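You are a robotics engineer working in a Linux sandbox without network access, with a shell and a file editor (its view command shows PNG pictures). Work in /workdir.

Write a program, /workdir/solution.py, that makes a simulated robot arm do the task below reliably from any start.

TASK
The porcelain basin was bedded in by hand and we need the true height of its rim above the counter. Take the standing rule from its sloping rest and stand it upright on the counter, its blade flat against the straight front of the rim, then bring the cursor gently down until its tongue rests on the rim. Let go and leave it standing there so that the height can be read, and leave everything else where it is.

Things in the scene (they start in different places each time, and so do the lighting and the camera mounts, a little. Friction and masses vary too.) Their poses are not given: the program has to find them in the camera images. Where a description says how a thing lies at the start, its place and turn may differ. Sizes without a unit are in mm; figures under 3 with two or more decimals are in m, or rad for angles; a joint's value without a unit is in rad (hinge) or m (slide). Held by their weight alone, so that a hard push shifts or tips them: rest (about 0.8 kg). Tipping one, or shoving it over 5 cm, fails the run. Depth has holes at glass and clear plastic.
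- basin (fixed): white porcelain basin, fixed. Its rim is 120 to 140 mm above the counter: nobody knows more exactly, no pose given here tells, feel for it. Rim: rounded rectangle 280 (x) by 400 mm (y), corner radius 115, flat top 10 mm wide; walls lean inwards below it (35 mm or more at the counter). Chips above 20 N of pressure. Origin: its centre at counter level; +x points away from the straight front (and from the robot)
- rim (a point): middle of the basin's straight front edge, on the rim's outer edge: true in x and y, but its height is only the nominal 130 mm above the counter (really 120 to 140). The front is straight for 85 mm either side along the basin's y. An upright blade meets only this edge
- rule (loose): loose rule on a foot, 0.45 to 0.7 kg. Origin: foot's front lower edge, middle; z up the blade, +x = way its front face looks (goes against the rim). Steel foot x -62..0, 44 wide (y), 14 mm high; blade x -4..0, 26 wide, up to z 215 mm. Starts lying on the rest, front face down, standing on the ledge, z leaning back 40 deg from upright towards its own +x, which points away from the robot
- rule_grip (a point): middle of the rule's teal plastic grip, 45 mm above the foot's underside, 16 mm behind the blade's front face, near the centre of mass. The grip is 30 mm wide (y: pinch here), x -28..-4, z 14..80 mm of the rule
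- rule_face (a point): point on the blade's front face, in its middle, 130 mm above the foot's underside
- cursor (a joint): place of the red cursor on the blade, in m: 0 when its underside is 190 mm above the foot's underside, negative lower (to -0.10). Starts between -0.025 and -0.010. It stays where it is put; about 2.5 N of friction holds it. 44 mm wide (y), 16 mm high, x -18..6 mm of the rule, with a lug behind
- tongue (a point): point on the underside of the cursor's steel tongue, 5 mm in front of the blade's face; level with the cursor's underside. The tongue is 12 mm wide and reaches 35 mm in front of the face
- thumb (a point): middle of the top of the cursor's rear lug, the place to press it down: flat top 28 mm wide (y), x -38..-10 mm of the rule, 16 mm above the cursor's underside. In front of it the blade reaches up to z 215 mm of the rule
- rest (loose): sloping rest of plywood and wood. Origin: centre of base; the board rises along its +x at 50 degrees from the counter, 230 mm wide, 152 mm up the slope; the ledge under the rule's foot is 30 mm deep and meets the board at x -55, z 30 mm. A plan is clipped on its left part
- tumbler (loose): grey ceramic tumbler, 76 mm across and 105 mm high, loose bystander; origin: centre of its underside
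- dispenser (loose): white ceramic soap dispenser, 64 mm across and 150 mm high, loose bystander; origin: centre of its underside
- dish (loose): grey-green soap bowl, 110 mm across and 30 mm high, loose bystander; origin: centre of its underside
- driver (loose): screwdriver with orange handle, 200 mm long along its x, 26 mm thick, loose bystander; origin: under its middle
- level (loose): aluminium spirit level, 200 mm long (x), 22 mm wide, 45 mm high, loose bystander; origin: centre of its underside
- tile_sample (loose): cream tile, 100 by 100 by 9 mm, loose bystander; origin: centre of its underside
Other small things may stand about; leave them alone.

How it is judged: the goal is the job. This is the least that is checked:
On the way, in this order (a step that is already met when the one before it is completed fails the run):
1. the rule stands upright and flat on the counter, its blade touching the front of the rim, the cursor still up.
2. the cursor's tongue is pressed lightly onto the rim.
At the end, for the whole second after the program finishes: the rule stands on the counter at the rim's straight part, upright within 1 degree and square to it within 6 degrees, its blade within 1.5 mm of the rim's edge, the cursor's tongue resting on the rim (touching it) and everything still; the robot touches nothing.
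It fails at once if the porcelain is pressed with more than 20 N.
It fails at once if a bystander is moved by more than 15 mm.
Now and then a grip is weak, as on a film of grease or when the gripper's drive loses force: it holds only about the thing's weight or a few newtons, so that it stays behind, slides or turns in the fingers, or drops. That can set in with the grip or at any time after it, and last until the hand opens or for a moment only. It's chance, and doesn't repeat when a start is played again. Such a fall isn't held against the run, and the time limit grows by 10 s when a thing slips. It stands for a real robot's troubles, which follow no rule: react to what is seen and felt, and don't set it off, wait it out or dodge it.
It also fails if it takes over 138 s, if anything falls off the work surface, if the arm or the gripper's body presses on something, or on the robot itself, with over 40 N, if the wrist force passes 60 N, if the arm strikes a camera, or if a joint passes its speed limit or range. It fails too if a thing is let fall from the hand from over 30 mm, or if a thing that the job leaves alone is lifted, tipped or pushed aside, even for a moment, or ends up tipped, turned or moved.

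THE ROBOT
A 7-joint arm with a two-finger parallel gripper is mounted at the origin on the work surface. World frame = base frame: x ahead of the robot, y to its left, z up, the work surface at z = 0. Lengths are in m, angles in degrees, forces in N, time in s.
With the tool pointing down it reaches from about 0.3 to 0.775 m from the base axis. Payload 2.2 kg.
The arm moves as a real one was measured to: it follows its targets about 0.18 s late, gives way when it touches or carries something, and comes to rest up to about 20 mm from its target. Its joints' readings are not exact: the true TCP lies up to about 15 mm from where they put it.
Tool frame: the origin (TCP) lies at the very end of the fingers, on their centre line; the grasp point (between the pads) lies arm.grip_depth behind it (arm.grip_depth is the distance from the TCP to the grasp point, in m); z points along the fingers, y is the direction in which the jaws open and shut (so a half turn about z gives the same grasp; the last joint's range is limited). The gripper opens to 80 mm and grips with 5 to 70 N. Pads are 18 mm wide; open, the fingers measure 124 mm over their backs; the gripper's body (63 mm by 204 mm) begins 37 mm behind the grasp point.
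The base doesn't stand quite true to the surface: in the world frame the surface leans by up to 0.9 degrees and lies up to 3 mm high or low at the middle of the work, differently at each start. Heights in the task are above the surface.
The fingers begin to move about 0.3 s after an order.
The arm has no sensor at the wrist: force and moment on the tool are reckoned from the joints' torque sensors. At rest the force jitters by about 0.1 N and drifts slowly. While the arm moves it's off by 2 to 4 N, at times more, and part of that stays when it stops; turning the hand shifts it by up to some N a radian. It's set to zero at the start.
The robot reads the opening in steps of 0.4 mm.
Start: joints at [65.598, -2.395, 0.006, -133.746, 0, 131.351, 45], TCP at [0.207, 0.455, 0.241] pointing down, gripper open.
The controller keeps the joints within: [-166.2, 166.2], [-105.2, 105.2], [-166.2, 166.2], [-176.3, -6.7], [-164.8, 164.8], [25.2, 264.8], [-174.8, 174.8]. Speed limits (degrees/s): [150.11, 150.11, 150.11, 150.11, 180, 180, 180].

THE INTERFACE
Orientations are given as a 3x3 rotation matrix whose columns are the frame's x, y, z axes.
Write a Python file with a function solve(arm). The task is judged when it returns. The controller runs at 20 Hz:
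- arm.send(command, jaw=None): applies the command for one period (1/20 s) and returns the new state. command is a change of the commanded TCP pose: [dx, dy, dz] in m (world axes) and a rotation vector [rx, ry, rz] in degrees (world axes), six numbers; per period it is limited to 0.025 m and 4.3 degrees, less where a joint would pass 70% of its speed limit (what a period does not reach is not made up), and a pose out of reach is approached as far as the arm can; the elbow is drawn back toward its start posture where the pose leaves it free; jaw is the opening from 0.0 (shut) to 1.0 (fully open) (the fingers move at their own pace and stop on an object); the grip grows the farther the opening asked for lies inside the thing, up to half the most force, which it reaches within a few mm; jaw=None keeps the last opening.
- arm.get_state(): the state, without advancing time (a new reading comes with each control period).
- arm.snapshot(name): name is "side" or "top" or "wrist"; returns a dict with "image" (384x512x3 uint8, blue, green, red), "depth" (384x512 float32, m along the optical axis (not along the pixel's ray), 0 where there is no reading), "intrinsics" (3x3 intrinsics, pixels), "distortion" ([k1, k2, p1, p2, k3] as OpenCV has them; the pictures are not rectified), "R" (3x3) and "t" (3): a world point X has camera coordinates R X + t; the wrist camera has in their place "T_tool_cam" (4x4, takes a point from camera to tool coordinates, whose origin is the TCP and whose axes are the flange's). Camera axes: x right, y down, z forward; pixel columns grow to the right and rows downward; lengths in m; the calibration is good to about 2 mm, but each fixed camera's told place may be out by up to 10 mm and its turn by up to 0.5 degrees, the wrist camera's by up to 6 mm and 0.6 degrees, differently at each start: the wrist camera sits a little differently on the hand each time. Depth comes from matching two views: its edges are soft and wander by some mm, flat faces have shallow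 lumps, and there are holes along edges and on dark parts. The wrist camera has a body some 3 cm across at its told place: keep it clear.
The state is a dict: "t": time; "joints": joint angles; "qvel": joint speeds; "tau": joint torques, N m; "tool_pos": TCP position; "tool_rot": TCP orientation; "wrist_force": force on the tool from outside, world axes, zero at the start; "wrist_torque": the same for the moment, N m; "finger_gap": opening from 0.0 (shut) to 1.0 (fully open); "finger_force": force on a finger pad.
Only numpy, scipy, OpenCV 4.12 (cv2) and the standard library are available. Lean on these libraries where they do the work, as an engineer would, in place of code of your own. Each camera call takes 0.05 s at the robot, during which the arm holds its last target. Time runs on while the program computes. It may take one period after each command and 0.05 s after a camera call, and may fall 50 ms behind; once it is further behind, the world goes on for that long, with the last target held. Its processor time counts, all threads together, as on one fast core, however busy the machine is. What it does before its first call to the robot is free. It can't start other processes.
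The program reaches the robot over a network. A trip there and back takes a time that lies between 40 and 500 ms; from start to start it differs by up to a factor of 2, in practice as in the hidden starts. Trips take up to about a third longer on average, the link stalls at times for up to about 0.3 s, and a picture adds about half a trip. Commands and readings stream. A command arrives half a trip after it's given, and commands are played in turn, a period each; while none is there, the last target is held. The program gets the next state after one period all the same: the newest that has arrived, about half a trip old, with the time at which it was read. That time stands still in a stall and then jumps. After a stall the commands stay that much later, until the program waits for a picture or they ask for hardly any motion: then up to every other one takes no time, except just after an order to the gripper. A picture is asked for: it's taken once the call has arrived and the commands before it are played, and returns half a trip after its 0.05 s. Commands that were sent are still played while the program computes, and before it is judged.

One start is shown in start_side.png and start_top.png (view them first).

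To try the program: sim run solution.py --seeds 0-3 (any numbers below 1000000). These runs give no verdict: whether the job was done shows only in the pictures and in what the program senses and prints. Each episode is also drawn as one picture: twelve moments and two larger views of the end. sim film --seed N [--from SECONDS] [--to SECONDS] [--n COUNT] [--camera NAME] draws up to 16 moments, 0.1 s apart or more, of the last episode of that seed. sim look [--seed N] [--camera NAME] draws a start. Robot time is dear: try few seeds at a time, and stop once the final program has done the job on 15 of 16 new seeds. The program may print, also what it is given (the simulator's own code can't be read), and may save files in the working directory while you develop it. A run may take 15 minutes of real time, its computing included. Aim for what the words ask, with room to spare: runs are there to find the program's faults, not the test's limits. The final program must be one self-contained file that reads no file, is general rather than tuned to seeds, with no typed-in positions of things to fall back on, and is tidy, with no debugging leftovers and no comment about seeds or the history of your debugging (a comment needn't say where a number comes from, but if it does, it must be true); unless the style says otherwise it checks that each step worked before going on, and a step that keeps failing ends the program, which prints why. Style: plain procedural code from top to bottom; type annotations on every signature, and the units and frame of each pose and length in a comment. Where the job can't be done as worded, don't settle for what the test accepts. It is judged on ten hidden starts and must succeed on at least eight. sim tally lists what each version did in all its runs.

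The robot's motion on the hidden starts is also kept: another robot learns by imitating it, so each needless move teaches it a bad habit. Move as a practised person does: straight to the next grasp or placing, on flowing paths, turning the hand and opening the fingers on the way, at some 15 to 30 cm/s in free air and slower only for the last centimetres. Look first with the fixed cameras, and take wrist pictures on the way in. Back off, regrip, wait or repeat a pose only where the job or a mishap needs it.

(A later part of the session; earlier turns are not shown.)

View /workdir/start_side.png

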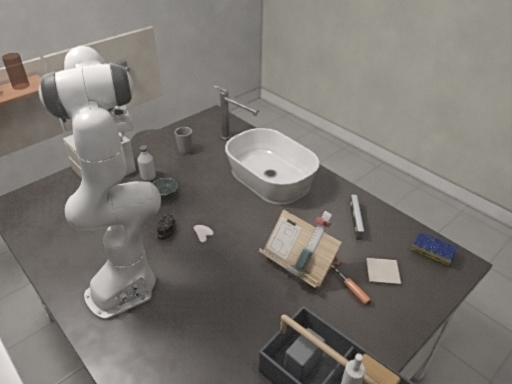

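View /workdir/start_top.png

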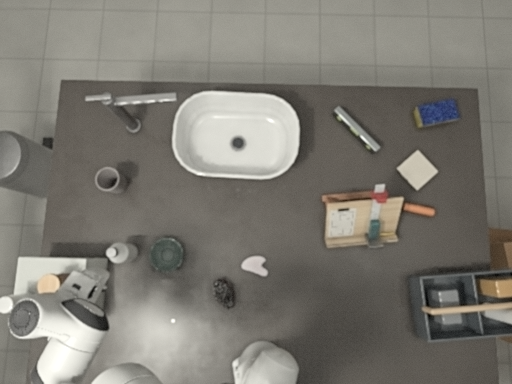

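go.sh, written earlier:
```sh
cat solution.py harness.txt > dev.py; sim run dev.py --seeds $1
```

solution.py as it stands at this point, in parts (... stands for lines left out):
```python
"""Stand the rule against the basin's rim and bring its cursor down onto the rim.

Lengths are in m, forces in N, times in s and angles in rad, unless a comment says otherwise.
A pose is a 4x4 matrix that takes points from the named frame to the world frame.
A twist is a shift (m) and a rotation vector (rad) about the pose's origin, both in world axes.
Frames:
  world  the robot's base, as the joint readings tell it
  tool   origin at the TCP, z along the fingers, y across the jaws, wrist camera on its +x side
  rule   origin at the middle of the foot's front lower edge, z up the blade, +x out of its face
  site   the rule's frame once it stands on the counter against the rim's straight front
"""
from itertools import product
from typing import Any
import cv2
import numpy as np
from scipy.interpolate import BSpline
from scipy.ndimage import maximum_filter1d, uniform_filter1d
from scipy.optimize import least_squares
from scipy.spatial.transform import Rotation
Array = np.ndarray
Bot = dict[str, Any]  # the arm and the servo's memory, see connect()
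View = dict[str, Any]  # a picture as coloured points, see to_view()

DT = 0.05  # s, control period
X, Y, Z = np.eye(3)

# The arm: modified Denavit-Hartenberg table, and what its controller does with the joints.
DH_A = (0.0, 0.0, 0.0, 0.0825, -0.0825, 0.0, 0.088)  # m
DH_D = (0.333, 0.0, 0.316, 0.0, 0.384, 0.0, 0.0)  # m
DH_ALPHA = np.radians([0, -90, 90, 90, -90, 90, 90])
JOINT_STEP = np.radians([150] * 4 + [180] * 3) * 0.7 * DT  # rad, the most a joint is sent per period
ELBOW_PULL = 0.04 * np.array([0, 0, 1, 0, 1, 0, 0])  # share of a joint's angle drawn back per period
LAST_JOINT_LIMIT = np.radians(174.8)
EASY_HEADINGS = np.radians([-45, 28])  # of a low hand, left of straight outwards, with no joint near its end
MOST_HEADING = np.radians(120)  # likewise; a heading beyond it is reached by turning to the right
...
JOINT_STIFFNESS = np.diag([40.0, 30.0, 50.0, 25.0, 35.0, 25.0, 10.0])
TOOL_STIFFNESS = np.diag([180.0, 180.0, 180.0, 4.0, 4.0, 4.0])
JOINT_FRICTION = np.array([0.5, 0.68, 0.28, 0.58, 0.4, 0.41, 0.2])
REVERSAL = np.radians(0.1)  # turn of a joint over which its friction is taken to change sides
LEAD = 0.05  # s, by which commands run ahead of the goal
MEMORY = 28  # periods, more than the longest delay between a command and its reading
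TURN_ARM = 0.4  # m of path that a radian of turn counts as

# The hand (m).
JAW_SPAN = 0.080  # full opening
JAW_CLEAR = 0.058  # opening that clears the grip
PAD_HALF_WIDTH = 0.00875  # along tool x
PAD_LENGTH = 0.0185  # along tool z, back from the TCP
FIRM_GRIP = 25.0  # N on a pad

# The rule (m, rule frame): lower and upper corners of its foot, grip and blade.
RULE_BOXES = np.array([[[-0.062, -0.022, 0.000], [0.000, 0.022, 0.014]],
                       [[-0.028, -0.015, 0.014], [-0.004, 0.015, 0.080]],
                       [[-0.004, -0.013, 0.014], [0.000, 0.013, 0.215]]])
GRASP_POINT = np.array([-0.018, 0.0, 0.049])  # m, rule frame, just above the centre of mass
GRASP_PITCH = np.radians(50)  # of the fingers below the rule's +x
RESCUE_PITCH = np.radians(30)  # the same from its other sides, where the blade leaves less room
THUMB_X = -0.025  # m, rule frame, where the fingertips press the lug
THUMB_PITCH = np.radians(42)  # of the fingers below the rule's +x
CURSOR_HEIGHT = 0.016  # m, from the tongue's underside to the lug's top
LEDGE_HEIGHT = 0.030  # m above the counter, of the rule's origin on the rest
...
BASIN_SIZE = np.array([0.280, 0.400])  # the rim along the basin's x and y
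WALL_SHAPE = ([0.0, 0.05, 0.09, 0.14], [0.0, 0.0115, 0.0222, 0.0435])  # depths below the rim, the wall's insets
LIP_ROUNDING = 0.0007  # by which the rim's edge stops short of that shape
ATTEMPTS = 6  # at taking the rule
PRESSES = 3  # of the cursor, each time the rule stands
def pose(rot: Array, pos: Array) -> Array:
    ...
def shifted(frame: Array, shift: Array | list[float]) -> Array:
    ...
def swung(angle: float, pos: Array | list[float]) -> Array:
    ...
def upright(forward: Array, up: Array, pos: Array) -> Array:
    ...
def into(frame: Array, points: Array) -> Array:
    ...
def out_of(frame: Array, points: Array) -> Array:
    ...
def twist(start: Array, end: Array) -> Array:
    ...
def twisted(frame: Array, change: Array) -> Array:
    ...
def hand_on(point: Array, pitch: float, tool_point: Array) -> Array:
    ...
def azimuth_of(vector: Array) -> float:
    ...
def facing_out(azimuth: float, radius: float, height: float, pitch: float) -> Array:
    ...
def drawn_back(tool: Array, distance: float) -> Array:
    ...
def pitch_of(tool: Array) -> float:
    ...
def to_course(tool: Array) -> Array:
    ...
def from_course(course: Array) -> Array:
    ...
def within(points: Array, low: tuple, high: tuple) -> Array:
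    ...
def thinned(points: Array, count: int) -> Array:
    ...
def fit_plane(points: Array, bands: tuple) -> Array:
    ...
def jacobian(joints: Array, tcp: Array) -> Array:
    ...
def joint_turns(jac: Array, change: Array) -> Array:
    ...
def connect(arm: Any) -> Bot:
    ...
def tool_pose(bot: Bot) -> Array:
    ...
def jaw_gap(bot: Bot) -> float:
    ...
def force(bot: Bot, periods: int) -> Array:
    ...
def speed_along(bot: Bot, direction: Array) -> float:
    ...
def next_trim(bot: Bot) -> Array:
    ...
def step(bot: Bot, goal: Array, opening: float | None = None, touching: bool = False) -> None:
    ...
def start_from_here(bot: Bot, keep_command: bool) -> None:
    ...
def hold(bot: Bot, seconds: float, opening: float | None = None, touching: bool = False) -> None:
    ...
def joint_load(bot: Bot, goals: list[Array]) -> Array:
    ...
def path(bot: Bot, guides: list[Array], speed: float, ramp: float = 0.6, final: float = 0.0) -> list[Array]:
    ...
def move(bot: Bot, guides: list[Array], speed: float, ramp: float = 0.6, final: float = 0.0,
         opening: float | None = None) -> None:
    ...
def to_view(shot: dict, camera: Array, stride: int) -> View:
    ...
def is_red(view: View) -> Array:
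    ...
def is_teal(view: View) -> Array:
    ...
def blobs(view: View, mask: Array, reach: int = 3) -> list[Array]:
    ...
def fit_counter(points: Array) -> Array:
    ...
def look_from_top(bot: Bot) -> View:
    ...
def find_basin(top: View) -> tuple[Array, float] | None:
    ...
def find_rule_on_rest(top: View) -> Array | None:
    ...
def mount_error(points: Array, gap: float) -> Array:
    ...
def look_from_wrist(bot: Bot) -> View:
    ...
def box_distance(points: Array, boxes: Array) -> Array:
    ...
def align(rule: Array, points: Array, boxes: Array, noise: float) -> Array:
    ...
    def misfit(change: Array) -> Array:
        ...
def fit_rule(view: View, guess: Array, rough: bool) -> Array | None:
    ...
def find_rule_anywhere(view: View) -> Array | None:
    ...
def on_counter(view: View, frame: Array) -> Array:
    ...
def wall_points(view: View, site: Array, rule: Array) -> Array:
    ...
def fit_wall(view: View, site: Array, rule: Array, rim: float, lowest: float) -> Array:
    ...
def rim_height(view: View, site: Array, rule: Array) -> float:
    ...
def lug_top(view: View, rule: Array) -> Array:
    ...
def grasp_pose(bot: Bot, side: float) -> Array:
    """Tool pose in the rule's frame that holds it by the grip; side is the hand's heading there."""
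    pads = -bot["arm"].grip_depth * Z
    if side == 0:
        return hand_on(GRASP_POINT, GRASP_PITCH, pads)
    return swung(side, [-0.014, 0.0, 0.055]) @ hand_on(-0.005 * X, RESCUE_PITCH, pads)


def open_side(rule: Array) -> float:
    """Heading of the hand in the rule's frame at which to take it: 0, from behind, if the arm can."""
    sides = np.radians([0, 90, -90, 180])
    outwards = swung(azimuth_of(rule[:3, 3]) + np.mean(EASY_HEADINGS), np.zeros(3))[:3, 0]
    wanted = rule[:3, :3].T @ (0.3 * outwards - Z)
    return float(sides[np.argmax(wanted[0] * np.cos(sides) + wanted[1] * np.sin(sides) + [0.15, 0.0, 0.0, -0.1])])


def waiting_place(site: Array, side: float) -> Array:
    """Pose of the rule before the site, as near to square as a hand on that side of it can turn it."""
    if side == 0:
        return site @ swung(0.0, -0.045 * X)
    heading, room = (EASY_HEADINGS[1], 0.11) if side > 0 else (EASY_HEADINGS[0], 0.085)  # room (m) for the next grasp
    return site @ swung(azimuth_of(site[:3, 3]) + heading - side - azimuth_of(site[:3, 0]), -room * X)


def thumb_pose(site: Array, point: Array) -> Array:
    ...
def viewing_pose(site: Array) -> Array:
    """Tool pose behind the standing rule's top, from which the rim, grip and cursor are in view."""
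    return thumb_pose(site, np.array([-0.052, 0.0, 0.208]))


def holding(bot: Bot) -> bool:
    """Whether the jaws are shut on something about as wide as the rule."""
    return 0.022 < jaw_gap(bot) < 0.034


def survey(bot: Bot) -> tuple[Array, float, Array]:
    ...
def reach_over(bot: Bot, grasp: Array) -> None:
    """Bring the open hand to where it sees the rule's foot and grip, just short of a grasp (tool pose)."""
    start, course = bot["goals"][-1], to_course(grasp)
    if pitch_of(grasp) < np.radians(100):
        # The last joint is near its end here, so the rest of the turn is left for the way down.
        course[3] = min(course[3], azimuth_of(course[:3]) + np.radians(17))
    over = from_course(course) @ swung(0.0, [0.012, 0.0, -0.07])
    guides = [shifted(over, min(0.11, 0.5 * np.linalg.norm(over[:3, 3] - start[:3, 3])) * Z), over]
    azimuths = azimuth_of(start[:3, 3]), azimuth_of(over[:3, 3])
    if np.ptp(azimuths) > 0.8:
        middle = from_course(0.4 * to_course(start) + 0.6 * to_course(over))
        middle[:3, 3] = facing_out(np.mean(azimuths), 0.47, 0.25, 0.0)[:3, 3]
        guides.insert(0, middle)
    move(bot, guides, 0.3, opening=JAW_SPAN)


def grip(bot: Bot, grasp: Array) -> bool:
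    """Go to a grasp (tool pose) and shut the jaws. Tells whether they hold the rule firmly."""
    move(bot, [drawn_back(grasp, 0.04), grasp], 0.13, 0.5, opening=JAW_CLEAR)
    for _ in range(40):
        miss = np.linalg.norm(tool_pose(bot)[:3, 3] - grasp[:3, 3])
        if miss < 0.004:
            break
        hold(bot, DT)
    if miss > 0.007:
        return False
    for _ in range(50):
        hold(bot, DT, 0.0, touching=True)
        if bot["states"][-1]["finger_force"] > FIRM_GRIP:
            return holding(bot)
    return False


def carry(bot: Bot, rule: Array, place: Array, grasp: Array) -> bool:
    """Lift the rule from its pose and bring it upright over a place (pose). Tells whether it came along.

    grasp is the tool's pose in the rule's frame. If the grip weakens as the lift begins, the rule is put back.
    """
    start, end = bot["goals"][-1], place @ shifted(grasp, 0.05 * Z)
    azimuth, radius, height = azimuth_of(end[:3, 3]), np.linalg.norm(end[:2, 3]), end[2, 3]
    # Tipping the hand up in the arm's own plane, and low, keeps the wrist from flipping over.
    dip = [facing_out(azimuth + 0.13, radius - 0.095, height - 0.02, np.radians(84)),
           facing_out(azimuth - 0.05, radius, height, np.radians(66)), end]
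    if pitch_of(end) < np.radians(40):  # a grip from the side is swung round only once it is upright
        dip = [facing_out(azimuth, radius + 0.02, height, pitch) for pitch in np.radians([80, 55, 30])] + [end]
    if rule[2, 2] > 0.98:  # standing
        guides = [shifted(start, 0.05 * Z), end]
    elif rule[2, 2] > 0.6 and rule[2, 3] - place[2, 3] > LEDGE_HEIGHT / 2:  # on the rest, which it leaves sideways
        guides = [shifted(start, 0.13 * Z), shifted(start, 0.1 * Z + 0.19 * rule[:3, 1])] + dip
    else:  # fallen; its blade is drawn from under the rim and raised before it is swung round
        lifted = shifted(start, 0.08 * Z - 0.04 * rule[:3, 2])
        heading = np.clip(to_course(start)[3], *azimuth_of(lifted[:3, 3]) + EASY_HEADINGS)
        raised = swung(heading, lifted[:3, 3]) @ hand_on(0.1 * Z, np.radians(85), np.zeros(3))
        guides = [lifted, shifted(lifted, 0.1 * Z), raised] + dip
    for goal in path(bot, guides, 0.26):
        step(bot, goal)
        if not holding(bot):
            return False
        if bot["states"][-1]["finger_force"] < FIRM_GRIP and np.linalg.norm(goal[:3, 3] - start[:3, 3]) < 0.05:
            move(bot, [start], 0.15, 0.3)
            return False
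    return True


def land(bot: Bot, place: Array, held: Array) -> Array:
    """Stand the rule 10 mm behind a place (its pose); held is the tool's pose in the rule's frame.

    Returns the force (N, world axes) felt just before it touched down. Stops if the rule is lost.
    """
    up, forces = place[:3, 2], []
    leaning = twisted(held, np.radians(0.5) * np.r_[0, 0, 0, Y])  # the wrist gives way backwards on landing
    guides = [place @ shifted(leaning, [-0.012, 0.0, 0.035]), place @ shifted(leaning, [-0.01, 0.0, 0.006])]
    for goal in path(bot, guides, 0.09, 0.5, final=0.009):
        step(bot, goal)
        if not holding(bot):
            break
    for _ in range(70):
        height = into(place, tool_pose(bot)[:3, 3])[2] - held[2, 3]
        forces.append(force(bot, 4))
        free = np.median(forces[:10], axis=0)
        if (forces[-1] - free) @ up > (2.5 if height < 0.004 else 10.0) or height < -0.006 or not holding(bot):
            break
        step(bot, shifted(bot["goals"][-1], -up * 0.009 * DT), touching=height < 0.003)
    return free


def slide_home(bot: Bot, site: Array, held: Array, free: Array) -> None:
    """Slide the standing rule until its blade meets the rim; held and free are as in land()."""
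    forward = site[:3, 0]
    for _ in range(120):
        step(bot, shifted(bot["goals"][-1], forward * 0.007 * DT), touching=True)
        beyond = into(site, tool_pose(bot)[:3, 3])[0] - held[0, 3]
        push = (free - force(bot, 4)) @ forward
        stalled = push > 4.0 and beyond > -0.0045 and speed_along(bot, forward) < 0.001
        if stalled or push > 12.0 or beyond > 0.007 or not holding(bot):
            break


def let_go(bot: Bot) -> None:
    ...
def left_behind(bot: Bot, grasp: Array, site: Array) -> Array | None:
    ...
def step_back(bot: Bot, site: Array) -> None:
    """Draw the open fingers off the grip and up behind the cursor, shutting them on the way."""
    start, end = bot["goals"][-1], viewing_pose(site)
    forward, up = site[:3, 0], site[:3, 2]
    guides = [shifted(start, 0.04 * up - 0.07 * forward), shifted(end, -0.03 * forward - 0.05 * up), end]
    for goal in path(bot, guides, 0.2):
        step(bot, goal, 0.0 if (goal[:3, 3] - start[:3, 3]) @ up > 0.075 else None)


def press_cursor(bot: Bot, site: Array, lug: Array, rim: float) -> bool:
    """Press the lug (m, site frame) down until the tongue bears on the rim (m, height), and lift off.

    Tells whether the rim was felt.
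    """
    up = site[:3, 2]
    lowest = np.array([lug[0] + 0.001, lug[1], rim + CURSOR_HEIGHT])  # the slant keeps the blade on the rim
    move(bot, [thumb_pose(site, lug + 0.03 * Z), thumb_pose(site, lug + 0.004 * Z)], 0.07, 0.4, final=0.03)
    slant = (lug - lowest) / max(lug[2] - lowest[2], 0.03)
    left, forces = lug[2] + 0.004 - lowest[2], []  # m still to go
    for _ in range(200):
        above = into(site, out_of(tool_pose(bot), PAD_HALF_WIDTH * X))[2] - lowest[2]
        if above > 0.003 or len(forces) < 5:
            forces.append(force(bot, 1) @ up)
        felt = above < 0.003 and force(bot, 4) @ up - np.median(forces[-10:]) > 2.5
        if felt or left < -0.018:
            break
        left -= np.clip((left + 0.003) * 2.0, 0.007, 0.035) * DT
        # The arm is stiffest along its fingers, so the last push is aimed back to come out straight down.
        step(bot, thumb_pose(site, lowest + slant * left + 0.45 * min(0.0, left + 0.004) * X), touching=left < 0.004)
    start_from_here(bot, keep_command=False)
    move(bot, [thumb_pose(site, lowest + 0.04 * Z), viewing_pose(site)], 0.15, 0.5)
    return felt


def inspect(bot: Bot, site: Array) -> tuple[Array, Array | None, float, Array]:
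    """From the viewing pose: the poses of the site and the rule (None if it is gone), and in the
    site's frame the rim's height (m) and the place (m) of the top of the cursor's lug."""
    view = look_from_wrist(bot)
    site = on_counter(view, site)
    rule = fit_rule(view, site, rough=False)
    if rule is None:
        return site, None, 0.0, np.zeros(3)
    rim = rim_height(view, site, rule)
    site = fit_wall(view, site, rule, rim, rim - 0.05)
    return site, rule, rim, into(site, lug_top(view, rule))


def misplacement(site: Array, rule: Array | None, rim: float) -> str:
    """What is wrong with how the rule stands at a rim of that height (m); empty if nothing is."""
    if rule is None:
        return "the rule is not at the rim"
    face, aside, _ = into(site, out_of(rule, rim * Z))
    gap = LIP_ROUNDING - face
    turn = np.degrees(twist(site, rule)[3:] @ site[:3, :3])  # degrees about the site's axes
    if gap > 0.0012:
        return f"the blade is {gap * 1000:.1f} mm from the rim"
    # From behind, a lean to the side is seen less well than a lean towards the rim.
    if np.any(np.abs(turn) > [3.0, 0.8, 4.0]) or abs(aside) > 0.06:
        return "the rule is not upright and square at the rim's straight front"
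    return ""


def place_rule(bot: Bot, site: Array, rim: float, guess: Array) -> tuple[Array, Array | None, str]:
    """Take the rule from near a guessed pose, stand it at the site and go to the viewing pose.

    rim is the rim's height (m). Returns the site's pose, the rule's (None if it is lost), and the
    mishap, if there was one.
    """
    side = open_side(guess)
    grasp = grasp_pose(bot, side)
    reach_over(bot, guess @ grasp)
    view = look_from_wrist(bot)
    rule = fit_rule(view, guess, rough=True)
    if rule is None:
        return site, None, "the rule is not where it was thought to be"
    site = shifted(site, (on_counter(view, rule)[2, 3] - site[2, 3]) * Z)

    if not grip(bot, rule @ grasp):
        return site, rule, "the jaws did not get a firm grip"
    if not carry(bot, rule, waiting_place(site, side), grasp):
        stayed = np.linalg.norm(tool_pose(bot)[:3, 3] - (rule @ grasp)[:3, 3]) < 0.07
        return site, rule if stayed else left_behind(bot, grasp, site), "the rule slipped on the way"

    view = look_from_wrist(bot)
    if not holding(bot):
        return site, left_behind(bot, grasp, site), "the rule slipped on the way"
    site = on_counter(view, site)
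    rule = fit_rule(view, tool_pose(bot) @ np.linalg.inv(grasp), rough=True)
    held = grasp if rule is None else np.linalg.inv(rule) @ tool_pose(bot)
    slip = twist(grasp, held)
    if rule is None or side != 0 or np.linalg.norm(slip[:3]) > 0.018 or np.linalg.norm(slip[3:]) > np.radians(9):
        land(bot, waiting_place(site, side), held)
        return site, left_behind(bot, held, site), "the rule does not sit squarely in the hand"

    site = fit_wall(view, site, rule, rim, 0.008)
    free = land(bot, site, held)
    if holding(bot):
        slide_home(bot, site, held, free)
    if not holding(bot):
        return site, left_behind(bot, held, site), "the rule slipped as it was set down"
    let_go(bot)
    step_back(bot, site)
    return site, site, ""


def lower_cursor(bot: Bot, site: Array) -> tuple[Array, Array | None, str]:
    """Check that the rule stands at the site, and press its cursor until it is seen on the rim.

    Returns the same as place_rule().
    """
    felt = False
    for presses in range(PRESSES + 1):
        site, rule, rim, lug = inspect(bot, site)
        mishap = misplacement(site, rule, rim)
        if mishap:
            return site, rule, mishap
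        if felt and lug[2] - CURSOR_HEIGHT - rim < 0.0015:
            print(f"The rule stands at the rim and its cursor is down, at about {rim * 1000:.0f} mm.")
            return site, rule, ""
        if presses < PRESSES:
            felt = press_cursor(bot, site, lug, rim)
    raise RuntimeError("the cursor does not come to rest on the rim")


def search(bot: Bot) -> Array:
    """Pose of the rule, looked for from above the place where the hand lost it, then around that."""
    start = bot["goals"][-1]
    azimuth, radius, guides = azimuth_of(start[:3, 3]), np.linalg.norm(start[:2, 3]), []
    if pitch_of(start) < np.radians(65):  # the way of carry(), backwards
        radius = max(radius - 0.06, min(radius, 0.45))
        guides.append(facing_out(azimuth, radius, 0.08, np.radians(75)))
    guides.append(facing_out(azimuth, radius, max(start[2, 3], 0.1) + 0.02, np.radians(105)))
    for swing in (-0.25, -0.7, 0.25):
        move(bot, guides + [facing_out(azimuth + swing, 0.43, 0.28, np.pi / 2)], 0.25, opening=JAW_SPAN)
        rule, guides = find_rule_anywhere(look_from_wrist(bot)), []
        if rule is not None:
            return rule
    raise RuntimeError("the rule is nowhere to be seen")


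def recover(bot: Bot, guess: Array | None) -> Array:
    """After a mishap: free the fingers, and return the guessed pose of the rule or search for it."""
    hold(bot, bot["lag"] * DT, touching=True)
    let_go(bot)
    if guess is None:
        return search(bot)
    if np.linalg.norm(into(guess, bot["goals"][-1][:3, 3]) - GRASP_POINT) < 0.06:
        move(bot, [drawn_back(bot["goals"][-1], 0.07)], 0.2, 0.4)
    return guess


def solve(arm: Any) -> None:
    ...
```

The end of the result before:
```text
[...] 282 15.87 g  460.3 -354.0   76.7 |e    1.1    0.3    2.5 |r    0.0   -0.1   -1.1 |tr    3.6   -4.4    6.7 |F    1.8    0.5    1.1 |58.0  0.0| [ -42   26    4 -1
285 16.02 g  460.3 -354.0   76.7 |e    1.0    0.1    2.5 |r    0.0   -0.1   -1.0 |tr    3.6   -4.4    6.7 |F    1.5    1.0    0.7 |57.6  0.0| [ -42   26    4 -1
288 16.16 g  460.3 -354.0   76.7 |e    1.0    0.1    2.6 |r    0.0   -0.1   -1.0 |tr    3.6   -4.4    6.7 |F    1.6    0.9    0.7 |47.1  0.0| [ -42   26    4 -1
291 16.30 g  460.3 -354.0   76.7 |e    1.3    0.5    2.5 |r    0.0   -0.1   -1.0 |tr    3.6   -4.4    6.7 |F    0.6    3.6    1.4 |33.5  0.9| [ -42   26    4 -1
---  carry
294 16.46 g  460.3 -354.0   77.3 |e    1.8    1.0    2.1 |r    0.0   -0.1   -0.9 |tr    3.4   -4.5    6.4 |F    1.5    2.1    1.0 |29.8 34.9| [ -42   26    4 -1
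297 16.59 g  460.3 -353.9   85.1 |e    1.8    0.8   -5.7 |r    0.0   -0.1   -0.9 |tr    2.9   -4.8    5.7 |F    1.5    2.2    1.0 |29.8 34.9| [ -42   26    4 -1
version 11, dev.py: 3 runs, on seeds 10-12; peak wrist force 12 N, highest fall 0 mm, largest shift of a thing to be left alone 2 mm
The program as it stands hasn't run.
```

```bash
cd /workdir && python3 - <<'E'
s=open('solution.py').read()
def rep(a,b):
    global s
    assert s.count(a)==1,(s.count(a),a)
    s=s.replace(a,b)
def between(a,b,new):
    global s
    i=s.index(a);j=s.index(b,i) if b else len(s)
    s=s[:i]+new+s[j:]
rep("FIRM_GRIP = 25.0  # N on a pad","FIRM_GRIP = 32.0  # N on a pad; a sound grip gives 35")
rep("and what its controller does with the joints.","and roughly what its controller does with the joints.")
rep('''A pose is a 4x4 matrix that takes points from the named frame to the world frame.
''','''A pose is a 4x4 matrix that takes points from the named frame to the world frame, unless it is said
to be in another frame. A heading is a turn about the vertical, a pitch a dip below the horizontal.
''')
between('def carry(','def land(','''def carry_guides(start: Array, end: Array, rule: Array, counter: float) -> list[Array]:
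    """Tool poses to pass from start to end with the rule, which lies at that pose.

    counter is the counter's height (m, world). Offsets are in m, along the world's axes.
    """
    if rule[2, 2] > 0.98:  # standing
        return [shifted(start, 0.05 * Z), end]
    # Tipping the hand up in the arm's own plane, and low, keeps the wrist from flipping over.
    azimuth, radius, height = azimuth_of(end[:3, 3]), np.linalg.norm(end[:2, 3]), end[2, 3]
    if pitch_of(end) > np.radians(40):
        dip = [facing_out(azimuth + 0.13, radius - 0.095, height - 0.02, np.radians(84)),
               facing_out(azimuth - 0.05, radius, height, np.radians(66))]
    else:  # a grip from the side is swung round only once it is upright
        dip = [facing_out(azimuth, radius + 0.02, height, pitch) for pitch in np.radians([80, 55, 30])]
    if rule[2, 2] > 0.6 and rule[2, 3] - counter > LEDGE_HEIGHT / 2:  # on the rest, which it leaves sideways
        return [shifted(start, 0.13 * Z), shifted(start, 0.1 * Z + 0.19 * rule[:3, 1]), *dip, end]
    # A fallen rule's blade is drawn from under the rim and raised before it is swung round.
    lifted = shifted(start, 0.08 * Z - 0.04 * rule[:3, 2])
    heading = np.clip(to_course(start)[3], *(azimuth_of(lifted[:3, 3]) + EASY_HEADINGS))
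    raised = swung(heading, lifted[:3, 3]) @ hand_on(0.1 * Z, np.radians(85), np.zeros(3))
    return [lifted, shifted(lifted, 0.1 * Z), raised, *dip, end]


def carry(bot: Bot, rule: Array, place: Array, grasp: Array) -> bool:
    """Lift the rule from its pose and bring it upright over a place (pose). Tells whether it came along.

    grasp is the tool's pose in the rule's frame. If the grip weakens as the lift begins, the rule is put back.
    """
    start, end = bot["goals"][-1], place @ shifted(grasp, 0.05 * Z)  # m, rule frame
    for goal in path(bot, carry_guides(start, end, rule, place[2, 3]), 0.26):
        step(bot, goal)
        if not holding(bot):
            return False
        lift = np.linalg.norm(goal[:3, 3] - start[:3, 3])  # m
        if bot["states"][-1]["finger_force"] < FIRM_GRIP and lift < 0.02:
            move(bot, [start], 0.15, 0.3)
            return False
    return True


''')
rep("hand_on(-0.005 * X, RESCUE_PITCH, pads)","hand_on(-0.005 * X, RESCUE_PITCH, pads)  # m, rule frame")
rep('''    pads = -bot["arm"].grip_depth * Z
''','''    pads = -bot["arm"].grip_depth * Z  # m, tool frame
''')
rep('''    wanted = rule[:3, :3].T @ (0.3 * outwards - Z)
    return float(sides[np.argmax(wanted[0] * np.cos(sides) + wanted[1] * np.sin(sides) + [0.15, 0.0, 0.0, -0.1])])''','''    wanted = rule[:3, :3].T @ (0.3 * outwards - Z)  # rule frame: from above, or else from the robot's side
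    liking = np.array([0.15, 0.0, 0.0, -0.1])
    return float(sides[np.argmax(wanted[0] * np.cos(sides) + wanted[1] * np.sin(sides) + liking)])''')
rep("swung(0.0, -0.045 * X)","swung(0.0, -0.045 * X)  # m, site frame")
rep('''    heading, room = (EASY_HEADINGS[1], 0.11) if side > 0 else (EASY_HEADINGS[0], 0.085)  # room (m) for the next grasp
''','''    # room (m, site frame) keeps the hand off the basin at the next grasp.
    heading, room = (EASY_HEADINGS[1], 0.11) if side > 0 else (EASY_HEADINGS[0], 0.085)
''')
rep("np.array([-0.052, 0.0, 0.208]))","np.array([-0.052, 0.0, 0.208]))  # m, site frame")
rep("0.022 < jaw_gap(bot) < 0.034","0.022 < jaw_gap(bot) < 0.034  # m")
rep("swung(0.0, [0.012, 0.0, -0.07])","swung(0.0, [0.012, 0.0, -0.07])  # m, tool frame")
rep('''    guides = [shifted(over, min(0.11, 0.5 * np.linalg.norm(over[:3, 3] - start[:3, 3])) * Z), over]
''','''    arch = min(0.11, 0.5 * np.linalg.norm(over[:3, 3] - start[:3, 3]))  # m, world z
    guides = [shifted(over, arch * Z), over]
''')
rep("    if np.ptp(azimuths) > 0.8:\n","    if np.ptp(azimuths) > 0.8:  # a long way bends round the base\n")
rep("0.47, 0.25, 0.0)[:3, 3]","0.47, 0.25, 0.0)[:3, 3]  # m, world")
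rep("- grasp[:3, 3])\n        if miss","- grasp[:3, 3])  # m\n        if miss")
rep('''    guides = [place @ shifted(leaning, [-0.012, 0.0, 0.035]), place @ shifted(leaning, [-0.01, 0.0, 0.006])]
''','''    guides = [place @ shifted(leaning, [-0.012, 0.0, 0.035]),  # m, rule frame
              place @ shifted(leaning, [-0.010, 0.0, 0.006])]
''')
rep("[2] - held[2, 3]\n","[2] - held[2, 3]  # m, of the foot above the counter\n")
rep('''        if (forces[-1] - free) @ up > (2.5 if height < 0.004 else 10.0) or height < -0.006 or not holding(bot):
''','''        borne = (forces[-1] - free) @ up > (2.5 if height < 0.004 else 10.0)  # N
        if borne or height < -0.006 or not holding(bot):
''')
rep("[0] - held[0, 3]\n","[0] - held[0, 3]  # m, of the blade along the site's x\n")
rep("force(bot, 4)) @ forward\n","force(bot, 4)) @ forward  # N\n")
rep("    forward, up = site[:3, 0], site[:3, 2]\n    guides","    forward, up = site[:3, 0], site[:3, 2]  # world axes; the offsets along them are in m\n    guides")
rep('''    lowest = np.array([lug[0] + 0.001, lug[1], rim + CURSOR_HEIGHT])  # the slant keeps the blade on the rim
''','''    lowest = np.array([lug[0] + 0.001, lug[1], rim + CURSOR_HEIGHT])  # m, site frame, of the lug at the end
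''')
rep("lug[2] - lowest[2], 0.03)\n","lug[2] - lowest[2], 0.03)  # a little forwards, to keep the blade on the rim\n")
rep("PAD_HALF_WIDTH * X))[2] - lowest[2]\n","PAD_HALF_WIDTH * X))[2] - lowest[2]  # m, as read\n")
rep("np.median(forces[-10:]) > 2.5\n","np.median(forces[-10:]) > 2.5  # N over the cursor's drag\n")
rep('''    """From the viewing pose: the poses of the site and the rule (None if it is gone), and in the
    site's frame the rim's height (m) and the place (m) of the top of the cursor's lug."""''','''    """Look at the standing rule from the viewing pose.

    Returns the site's pose, the rule's (None if it is gone), and in the site's frame the rim's
    height (m) and the place (m) of the top of the cursor's lug.
    """''')
rep("out_of(rule, rim * Z))\n    gap","out_of(rule, rim * Z))  # m, site frame\n    gap")
rep("[:3, 3]) < 0.07\n","[:3, 3]) < 0.07  # m\n")
rep('''    slip = twist(grasp, held)
    if rule is None or side != 0 or np.linalg.norm(slip[:3]) > 0.018 or np.linalg.norm(slip[3:]) > np.radians(9):
''','''    slid, turned = np.linalg.norm(twist(grasp, held).reshape(2, 3), axis=1)  # m, rad
    if rule is None or side != 0 or slid > 0.018 or turned > np.radians(9):
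''')
rep("lug[2] - CURSOR_HEIGHT - rim < 0.0015:","lug[2] - CURSOR_HEIGHT - rim < 0.001:  # m, from the tongue down to the rim")
rep("np.linalg.norm(start[:2, 3]), []\n","np.linalg.norm(start[:2, 3]), []  # m, world\n")
rep("- GRASP_POINT) < 0.06:","- GRASP_POINT) < 0.06:  # m, rule frame")
rep("for swing in (-0.25, -0.7, 0.25):","for swing in (-0.25, -0.7, 0.25):  # rad about the base; first back along the way it came")
open('solution.py','w').write(s)
E
awk 'length>120' solution.py; sed -n '/--- seeing/,/the steps/p' solution.py
```

```bash
cd /workdir && sh go.sh 13 "('land',0,900,29.85)"
```

```text
# ---------------------------------------------------------------- seeing

def to_view(shot: dict, camera: Array, stride: int) -> View:
    """Points (m, in the frame that the camera's pose is given in), pixels and HSV colours of a picture."""
    depth = shot["depth"]
    window = np.ones((3, 3), np.uint8)
    spread = cv2.dilate(depth, window) + cv2.dilate(np.where(depth > 0, -depth, -9), window)
    rows, cols = np.nonzero(((depth > 0) & (spread < 0.04 * depth))[::stride, ::stride])
    rows, cols = rows * stride, cols * stride
    rays = cv2.undistortPoints(np.c_[cols, rows].astype(np.float32)[:, None],
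                               shot["intrinsics"], shot["distortion"])[:, 0]
    points = np.c_[rays, np.ones(len(rays))] * depth[rows, cols, None]
    return {"points": out_of(camera, points), "pixels": np.c_[rows, cols],
            "hsv": cv2.cvtColor(shot["image"], cv2.COLOR_BGR2HSV)[rows, cols]}


def is_red(view: View) -> Array:
    """Mask of the points that have the cursor's colour."""
    hue, saturation, _ = view["hsv"].T
    return ((hue < 6) | (hue > 168)) & (saturation > 70)


def is_teal(view: View) -> Array:
    """Mask of the points that have the grip's colour."""
    hue, saturation, _ = view["hsv"].T
    return (hue > 70) & (hue < 105) & (saturation > 45)


def blobs(view: View, mask: Array, reach: int = 3) -> list[Array]:
    """The masked points (m), in groups that hang together within reach (pixels), largest first."""
    pixels = tuple(view["pixels"].T)
    image = np.zeros(view["pixels"].max(axis=0) + 1, np.uint8)
    image[pixels] = mask
    labels = cv2.connectedComponents(cv2.dilate(image, np.ones((reach, reach), np.uint8)))[1]
    labels, points = labels[pixels][mask], view["points"][mask]
    sizes = np.bincount(labels)
    return [points[labels == label] for label in np.argsort(-sizes) if sizes[label] >= 8]


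def fit_counter(points: Array) -> Array:
    """Pose of the counter under the base, from points (m, world) of which most low ones show it."""
    low = points[np.abs(points[:, 2]) < 0.035]
    if len(low) < 500:
        raise RuntimeError("the counter is not in view")
    a, b, c = fit_plane(thinned(low, 3000), (0.02, 0.008, 0.005, 0.003, 0.003))
    return upright(X, np.array([-a, -b, 1.0]), c * Z)


def look_from_top(bot: Bot) -> View:
    """The top camera's view, levelled so that the counter lies at z = 0 of the world."""
    shot = bot["arm"].snapshot("top")
    view = to_view(shot, np.linalg.inv(pose(shot["R"], shot["t"])), 1)
    view["points"] = into(fit_counter(view["points"]), view["points"])
    return view


def find_basin(top: View) -> tuple[Array, float] | None:
    """Rough pose of the site and height of the rim (m), from the basin's upper wall; or None."""
    heights = top["points"][:, 2]
    for blob in blobs(top, (heights > 0.08) & (heights < 0.15)):
        centre, size, angle = cv2.minAreaRect(blob[:, :2].astype(np.float32))
        if np.abs(np.sort(size) - BASIN_SIZE).max() < 0.03:
            yaw = np.radians(angle + (90 if size[0] > size[1] else 0))
            forward = np.array([np.cos(yaw), np.sin(yaw), 0.0])
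            forward *= np.sign(forward[:2] @ centre)
            site = upright(forward, Z, np.r_[centre, 0.0] - forward * BASIN_SIZE[0] / 2)
            return site, float(np.percentile(blob[:, 2], 96))
    return None


def find_rule_on_rest(top: View) -> Array | None:
    """Rough pose of the rule from its red cursor and the board below that, or None."""
    points = top["points"]
    for blob in blobs(top, is_red(top) & (points[:, 2] > 0.14) & (points[:, 2] < 0.22)):
        cursor = np.median(blob, axis=0)
        board = points[within(points - [*cursor[:2], 0], (-0.12, -0.12, 0.055), (0.12, 0.12, 0.135))]
        if len(board) < 300:
            continue
        a, b, c = fit_plane(board, (1.0, 0.03, 0.015, 0.008, 0.006))
        slope, below = np.hypot(a, b), a * cursor[0] + b * cursor[1] + c
        if abs(np.degrees(np.arctan(slope)) - 50) < 8 and 0 < cursor[2] - below < 0.07:
            uphill = np.array([a, b]) / slope
            foot = cursor[:2] - uphill * (below - LEDGE_HEIGHT) / slope
            return upright(-Z, np.r_[uphill, slope], np.r_[foot, LEDGE_HEIGHT])
    return None


def mount_error(points: Array, gap: float) -> Array:
    """Shift (m, tool frame) by which the wrist camera's points (m, tool frame) misplace the pads."""
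    shifts = []
    for side in (-1, 1):
        finger = points * [1, side, 1] - [0, gap / 2, 0]
        finger = finger[within(finger, (-0.02, -0.009, -0.03), (0.02, 0.02, 0.008))]
        if len(finger) < 100:
            raise RuntimeError("the wrist camera does not show the open fingers")
        inner = np.percentile(finger[:, 1], 8)
        pad = finger[(finger[:, 1] > inner + 0.002) & (finger[:, 1] < inner + 0.007)]
        edge = np.median(pad[pad[:, 2] > np.percentile(pad[:, 2], 15) + 0.003, 0])
        back = np.median(pad[pad[:, 0] < edge - 0.003, 2])
        shifts.append([edge - PAD_HALF_WIDTH, inner * side, back + PAD_LENGTH])
    return np.mean(shifts, axis=0)


def look_from_wrist(bot: Bot) -> View:
    """The wrist camera's view in the world, without the hand. The first one also finds the mount.

    It also holds "eye", the camera's place (m, world), and "counter", the counter's pose.
    """
    hold(bot, 0.15)
    shot = bot["arm"].snapshot("wrist")
    bot["states"].append(bot["arm"].get_state())
    start_from_here(bot, keep_command=True)
    view = to_view(shot, shot["T_tool_cam"], 2)
    if bot["mount"] is None:
        bot["mount"] = mount_error(view["points"], jaw_gap(bot))
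    points = view["points"] - bot["mount"]
    mirrored = np.c_[points[:, 0], np.abs(points[:, 1]) - jaw_gap(bot) / 2, points[:, 2]]
    hand = (within(mirrored, (-0.013, -0.002, -0.06), (0.013, 0.03, 0.003))
            | within(points, (-0.034, -0.11, -0.2), (0.034, 0.11, -0.043)))
    kept = ~hand & (np.linalg.norm(points, axis=1) < 0.5)
    points = out_of(tool_pose(bot), points[kept])
    return {"points": points, "pixels": view["pixels"][kept], "hsv": view["hsv"][kept],
            "eye": out_of(tool_pose(bot), shot["T_tool_cam"][:3, 3]), "counter": fit_counter(points)}


def box_distance(points: Array, boxes: Array) -> Array:
    """Signed distance (m) of points from the nearest of some boxes (m, in the points' frame)."""
    beyond = np.abs(points[:, None] - boxes.mean(axis=1)) - np.ptp(boxes, axis=1) / 2
    return (np.linalg.norm(np.maximum(beyond, 0), axis=2) + np.minimum(beyond.max(axis=2), 0)).min(axis=1)


def align(rule: Array, points: Array, boxes: Array, noise: float) -> Array:
    """The rule's pose, moved so that its boxes (m, rule frame) pass through points (m, world)."""
    local = into(rule, points) - GRASP_POINT

    def misfit(change: Array) -> Array:
        """Distances (m) after a shift (m) and a turn about the grasp point (rad), in the rule's frame."""
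        moved = (local - change[:3]) @ Rotation.from_rotvec(change[3:]).as_matrix() + GRASP_POINT
        return np.r_[box_distance(moved, boxes), 0.02 * change[3:]]

    change = least_squares(misfit, np.zeros(6), loss="soft_l1", f_scale=noise,
                           x_scale=[1, 1, 1, 20, 20, 20], max_nfev=8).x
    turn = Rotation.from_rotvec(change[3:]).as_matrix()
    return rule @ pose(turn, GRASP_POINT + change[:3] - turn @ GRASP_POINT)


def fit_rule(view: View, guess: Array, rough: bool) -> Array | None:
    """Pose of the rule in a wrist view, or None if it is not near the guess.

    The guess is first moved sideways onto the teal grip; a rough one is moved onto it in all
    directions, for which the grip must be in view down to the foot.
    """
    grip = view["points"][is_teal(view)]
    grip = grip[within(into(guess, grip), (-0.08, -0.06, -0.04), (0.04, 0.06, 0.12))]
    if len(grip) < 40:
        return None
    local, (low, high) = into(guess, grip), RULE_BOXES[1]
    sight = (into(guess, view["eye"]) - GRASP_POINT)[:2]
    face = (low + high)[:2] / 2 + (high - low)[:2] / 2 * np.trunc(sight / np.abs(sight).max())  # the one in view
    shift = np.r_[np.median(local[:, :2], axis=0) - face, np.percentile(local[:, 2], 1) - low[2]]
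    rule = guess @ swung(0.0, shift if rough else shift * Y)
    points = view["points"][within(into(rule, view["points"]), (-0.095, -0.05, -0.02), (0.03, 0.05, 0.23))
                            & (into(view["counter"], view["points"])[:, 2] > 0.004) & ~is_red(view)]
    front = -0.002 if sight[0] < 0 else 0.01  # m; seen from behind, what lies beyond it bears the rule
    for band in (0.012, 0.005, 0.003, 0.002):
        local = into(rule, points)
        near = (local[:, 0] < front) & (local[:, 2] > 0.004) & (box_distance(local, RULE_BOXES) < band)
        if near.sum() < 200:
            return None
        rule = align(rule, thinned(points[near], 900), RULE_BOXES, band / 4)
    on_grip = np.abs(box_distance(into(rule, grip), RULE_BOXES[1:2])) < 0.002  # the steel mirrors some teal
    return rule if on_grip.mean() > 0.6 else None


def find_rule_anywhere(view: View) -> Array | None:
    """Pose of the rule, however it lies, in a wrist view that shows its foot and grip, or None."""
    best, most = None, 0
    raised = into(view["counter"], view["points"])[:, 2] > 0.004
    for grip in blobs(view, is_teal(view) & raised, reach=9)[:3]:
        centre = np.median(grip, axis=0)
        variances, axes = np.linalg.eigh(np.cov(grip.T))
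        if not 0.01 < np.sqrt(variances[2]) < 0.03:
            continue
        near = raised & (np.linalg.norm(view["points"] - centre, axis=1) < 0.18)
        part = {**view, "points": view["points"][near], "hsv": view["hsv"][near]}
        for axis, roll in product((axes[:, 2], -axes[:, 2]), np.arange(8) * np.pi / 4):
            guess = upright(view["eye"] - centre, axis, centre) @ swung(roll, np.zeros(3)) @ swung(0.0, -GRASP_POINT)
            rule = fit_rule(part, guess, rough=True)
            if rule is None:
                continue
            local = into(rule, part["points"])
            fitting = local[np.abs(box_distance(local, RULE_BOXES)) < 0.002]
            if len(fitting) > most and np.sum(fitting[:, 0] < -0.035) > 20:  # the foot's heel tells the roll
                best, most = rule, len(fitting)
    return best


def on_counter(view: View, frame: Array) -> Array:
    """The pose, stood on the counter that a wrist view shows."""
    counter = view["counter"]
    return upright(frame[:3, 0], counter[:3, 2], out_of(counter, into(counter, frame[:3, 3]) * [1, 1, 0]))


def wall_points(view: View, site: Array, rule: Array) -> Array:
    """Points (m, site frame) on the straight front of the basin, to either side of the rule."""
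    points = into(site, view["points"][np.abs(into(rule, view["points"])[:, 1]) > 0.026])
    points = points[within(points, (-0.03, -0.075, 0.008), (0.065, 0.075, 0.15))]
    if len(points) < 300:
        raise RuntimeError("the wrist camera does not show the basin's front")
    return points


def fit_wall(view: View, site: Array, rule: Array, rim: float, lowest: float) -> Array:
    """The site's pose, moved under the rim's edge, by the wall from lowest up to rim (m, heights)."""
    wall = wall_points(view, site, rule)
    wall = wall[(wall[:, 2] > lowest) & (wall[:, 2] < rim - 0.008)]
    edges = wall[:, 0] - np.interp(rim - wall[:, 2], *WALL_SHAPE)
    skew, _, edge = fit_plane(np.c_[wall[:, 1], np.zeros(len(wall)), edges], (0.01, 0.003, 0.002))
    return site @ upright(np.array([1.0, -skew, 0.0]), Z, edge * X)


def rim_height(view: View, site: Array, rule: Array) -> float:
    """Height (m, site frame) of the rim's flat top, in a wrist view from above it."""
    front = wall_points(view, site, rule)
    front = front[front[:, 0] < 0.02]
    crest = front[front[:, 2] > np.percentile(front[:, 2], 99) - 0.003]
    return float(np.median(crest[crest[:, 0] > np.percentile(crest[:, 0], 40), 2]))


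def lug_top(view: View, rule: Array) -> Array:
    """Place (m, world) of the top of the cursor's lug, where the fingertips press it."""
    red = into(rule, view["points"][is_red(view)])
    top = red[within(red, (-0.034, -0.02, 0.08), (-0.02, 0.02, 0.215))]
    if len(top) < 10:
        raise RuntimeError("the wrist camera does not show the cursor")
    return out_of(rule, np.r_[THUMB_X, np.median(top[:, 1:], axis=0)])


# ---------------------------------------------------------------- the steps
```

```text
seed 13: ran (38.01 s, 0.45 s of it while the program computed)
  peaks (forces smoothed over 0.04 s; joint_speed as a share of its limit): {'wrist_N': 13.35, 'joint_speed': 0.44}
  printed:
    Mishap: the rule slipped on the way.
    23.5 land held [-1.31 -1.93  1.35 -0.09 -0.01  0.17] lag 12.6
    26.6 home [ 7.5   2.93 -2.81] [-3.03 -0.06 11.43]
    29.7 insp [-0.52 -0.27 -0.43  0.21  0.06  3.43] face -0.36 rim 131.5 tongue 36.46
    36.5 insp [ 0.78 -2.65 -0.75  0.13  0.01  1.14] face 0.81 rim 131.6 tongue 0.07
    The rule stands at the rim and its cursor is down, at about 132 mm.
    data/r_4ab55e21.pkl
seed 13 drawn, picture: /workdir/pics/film_26_13.png
1 run
```

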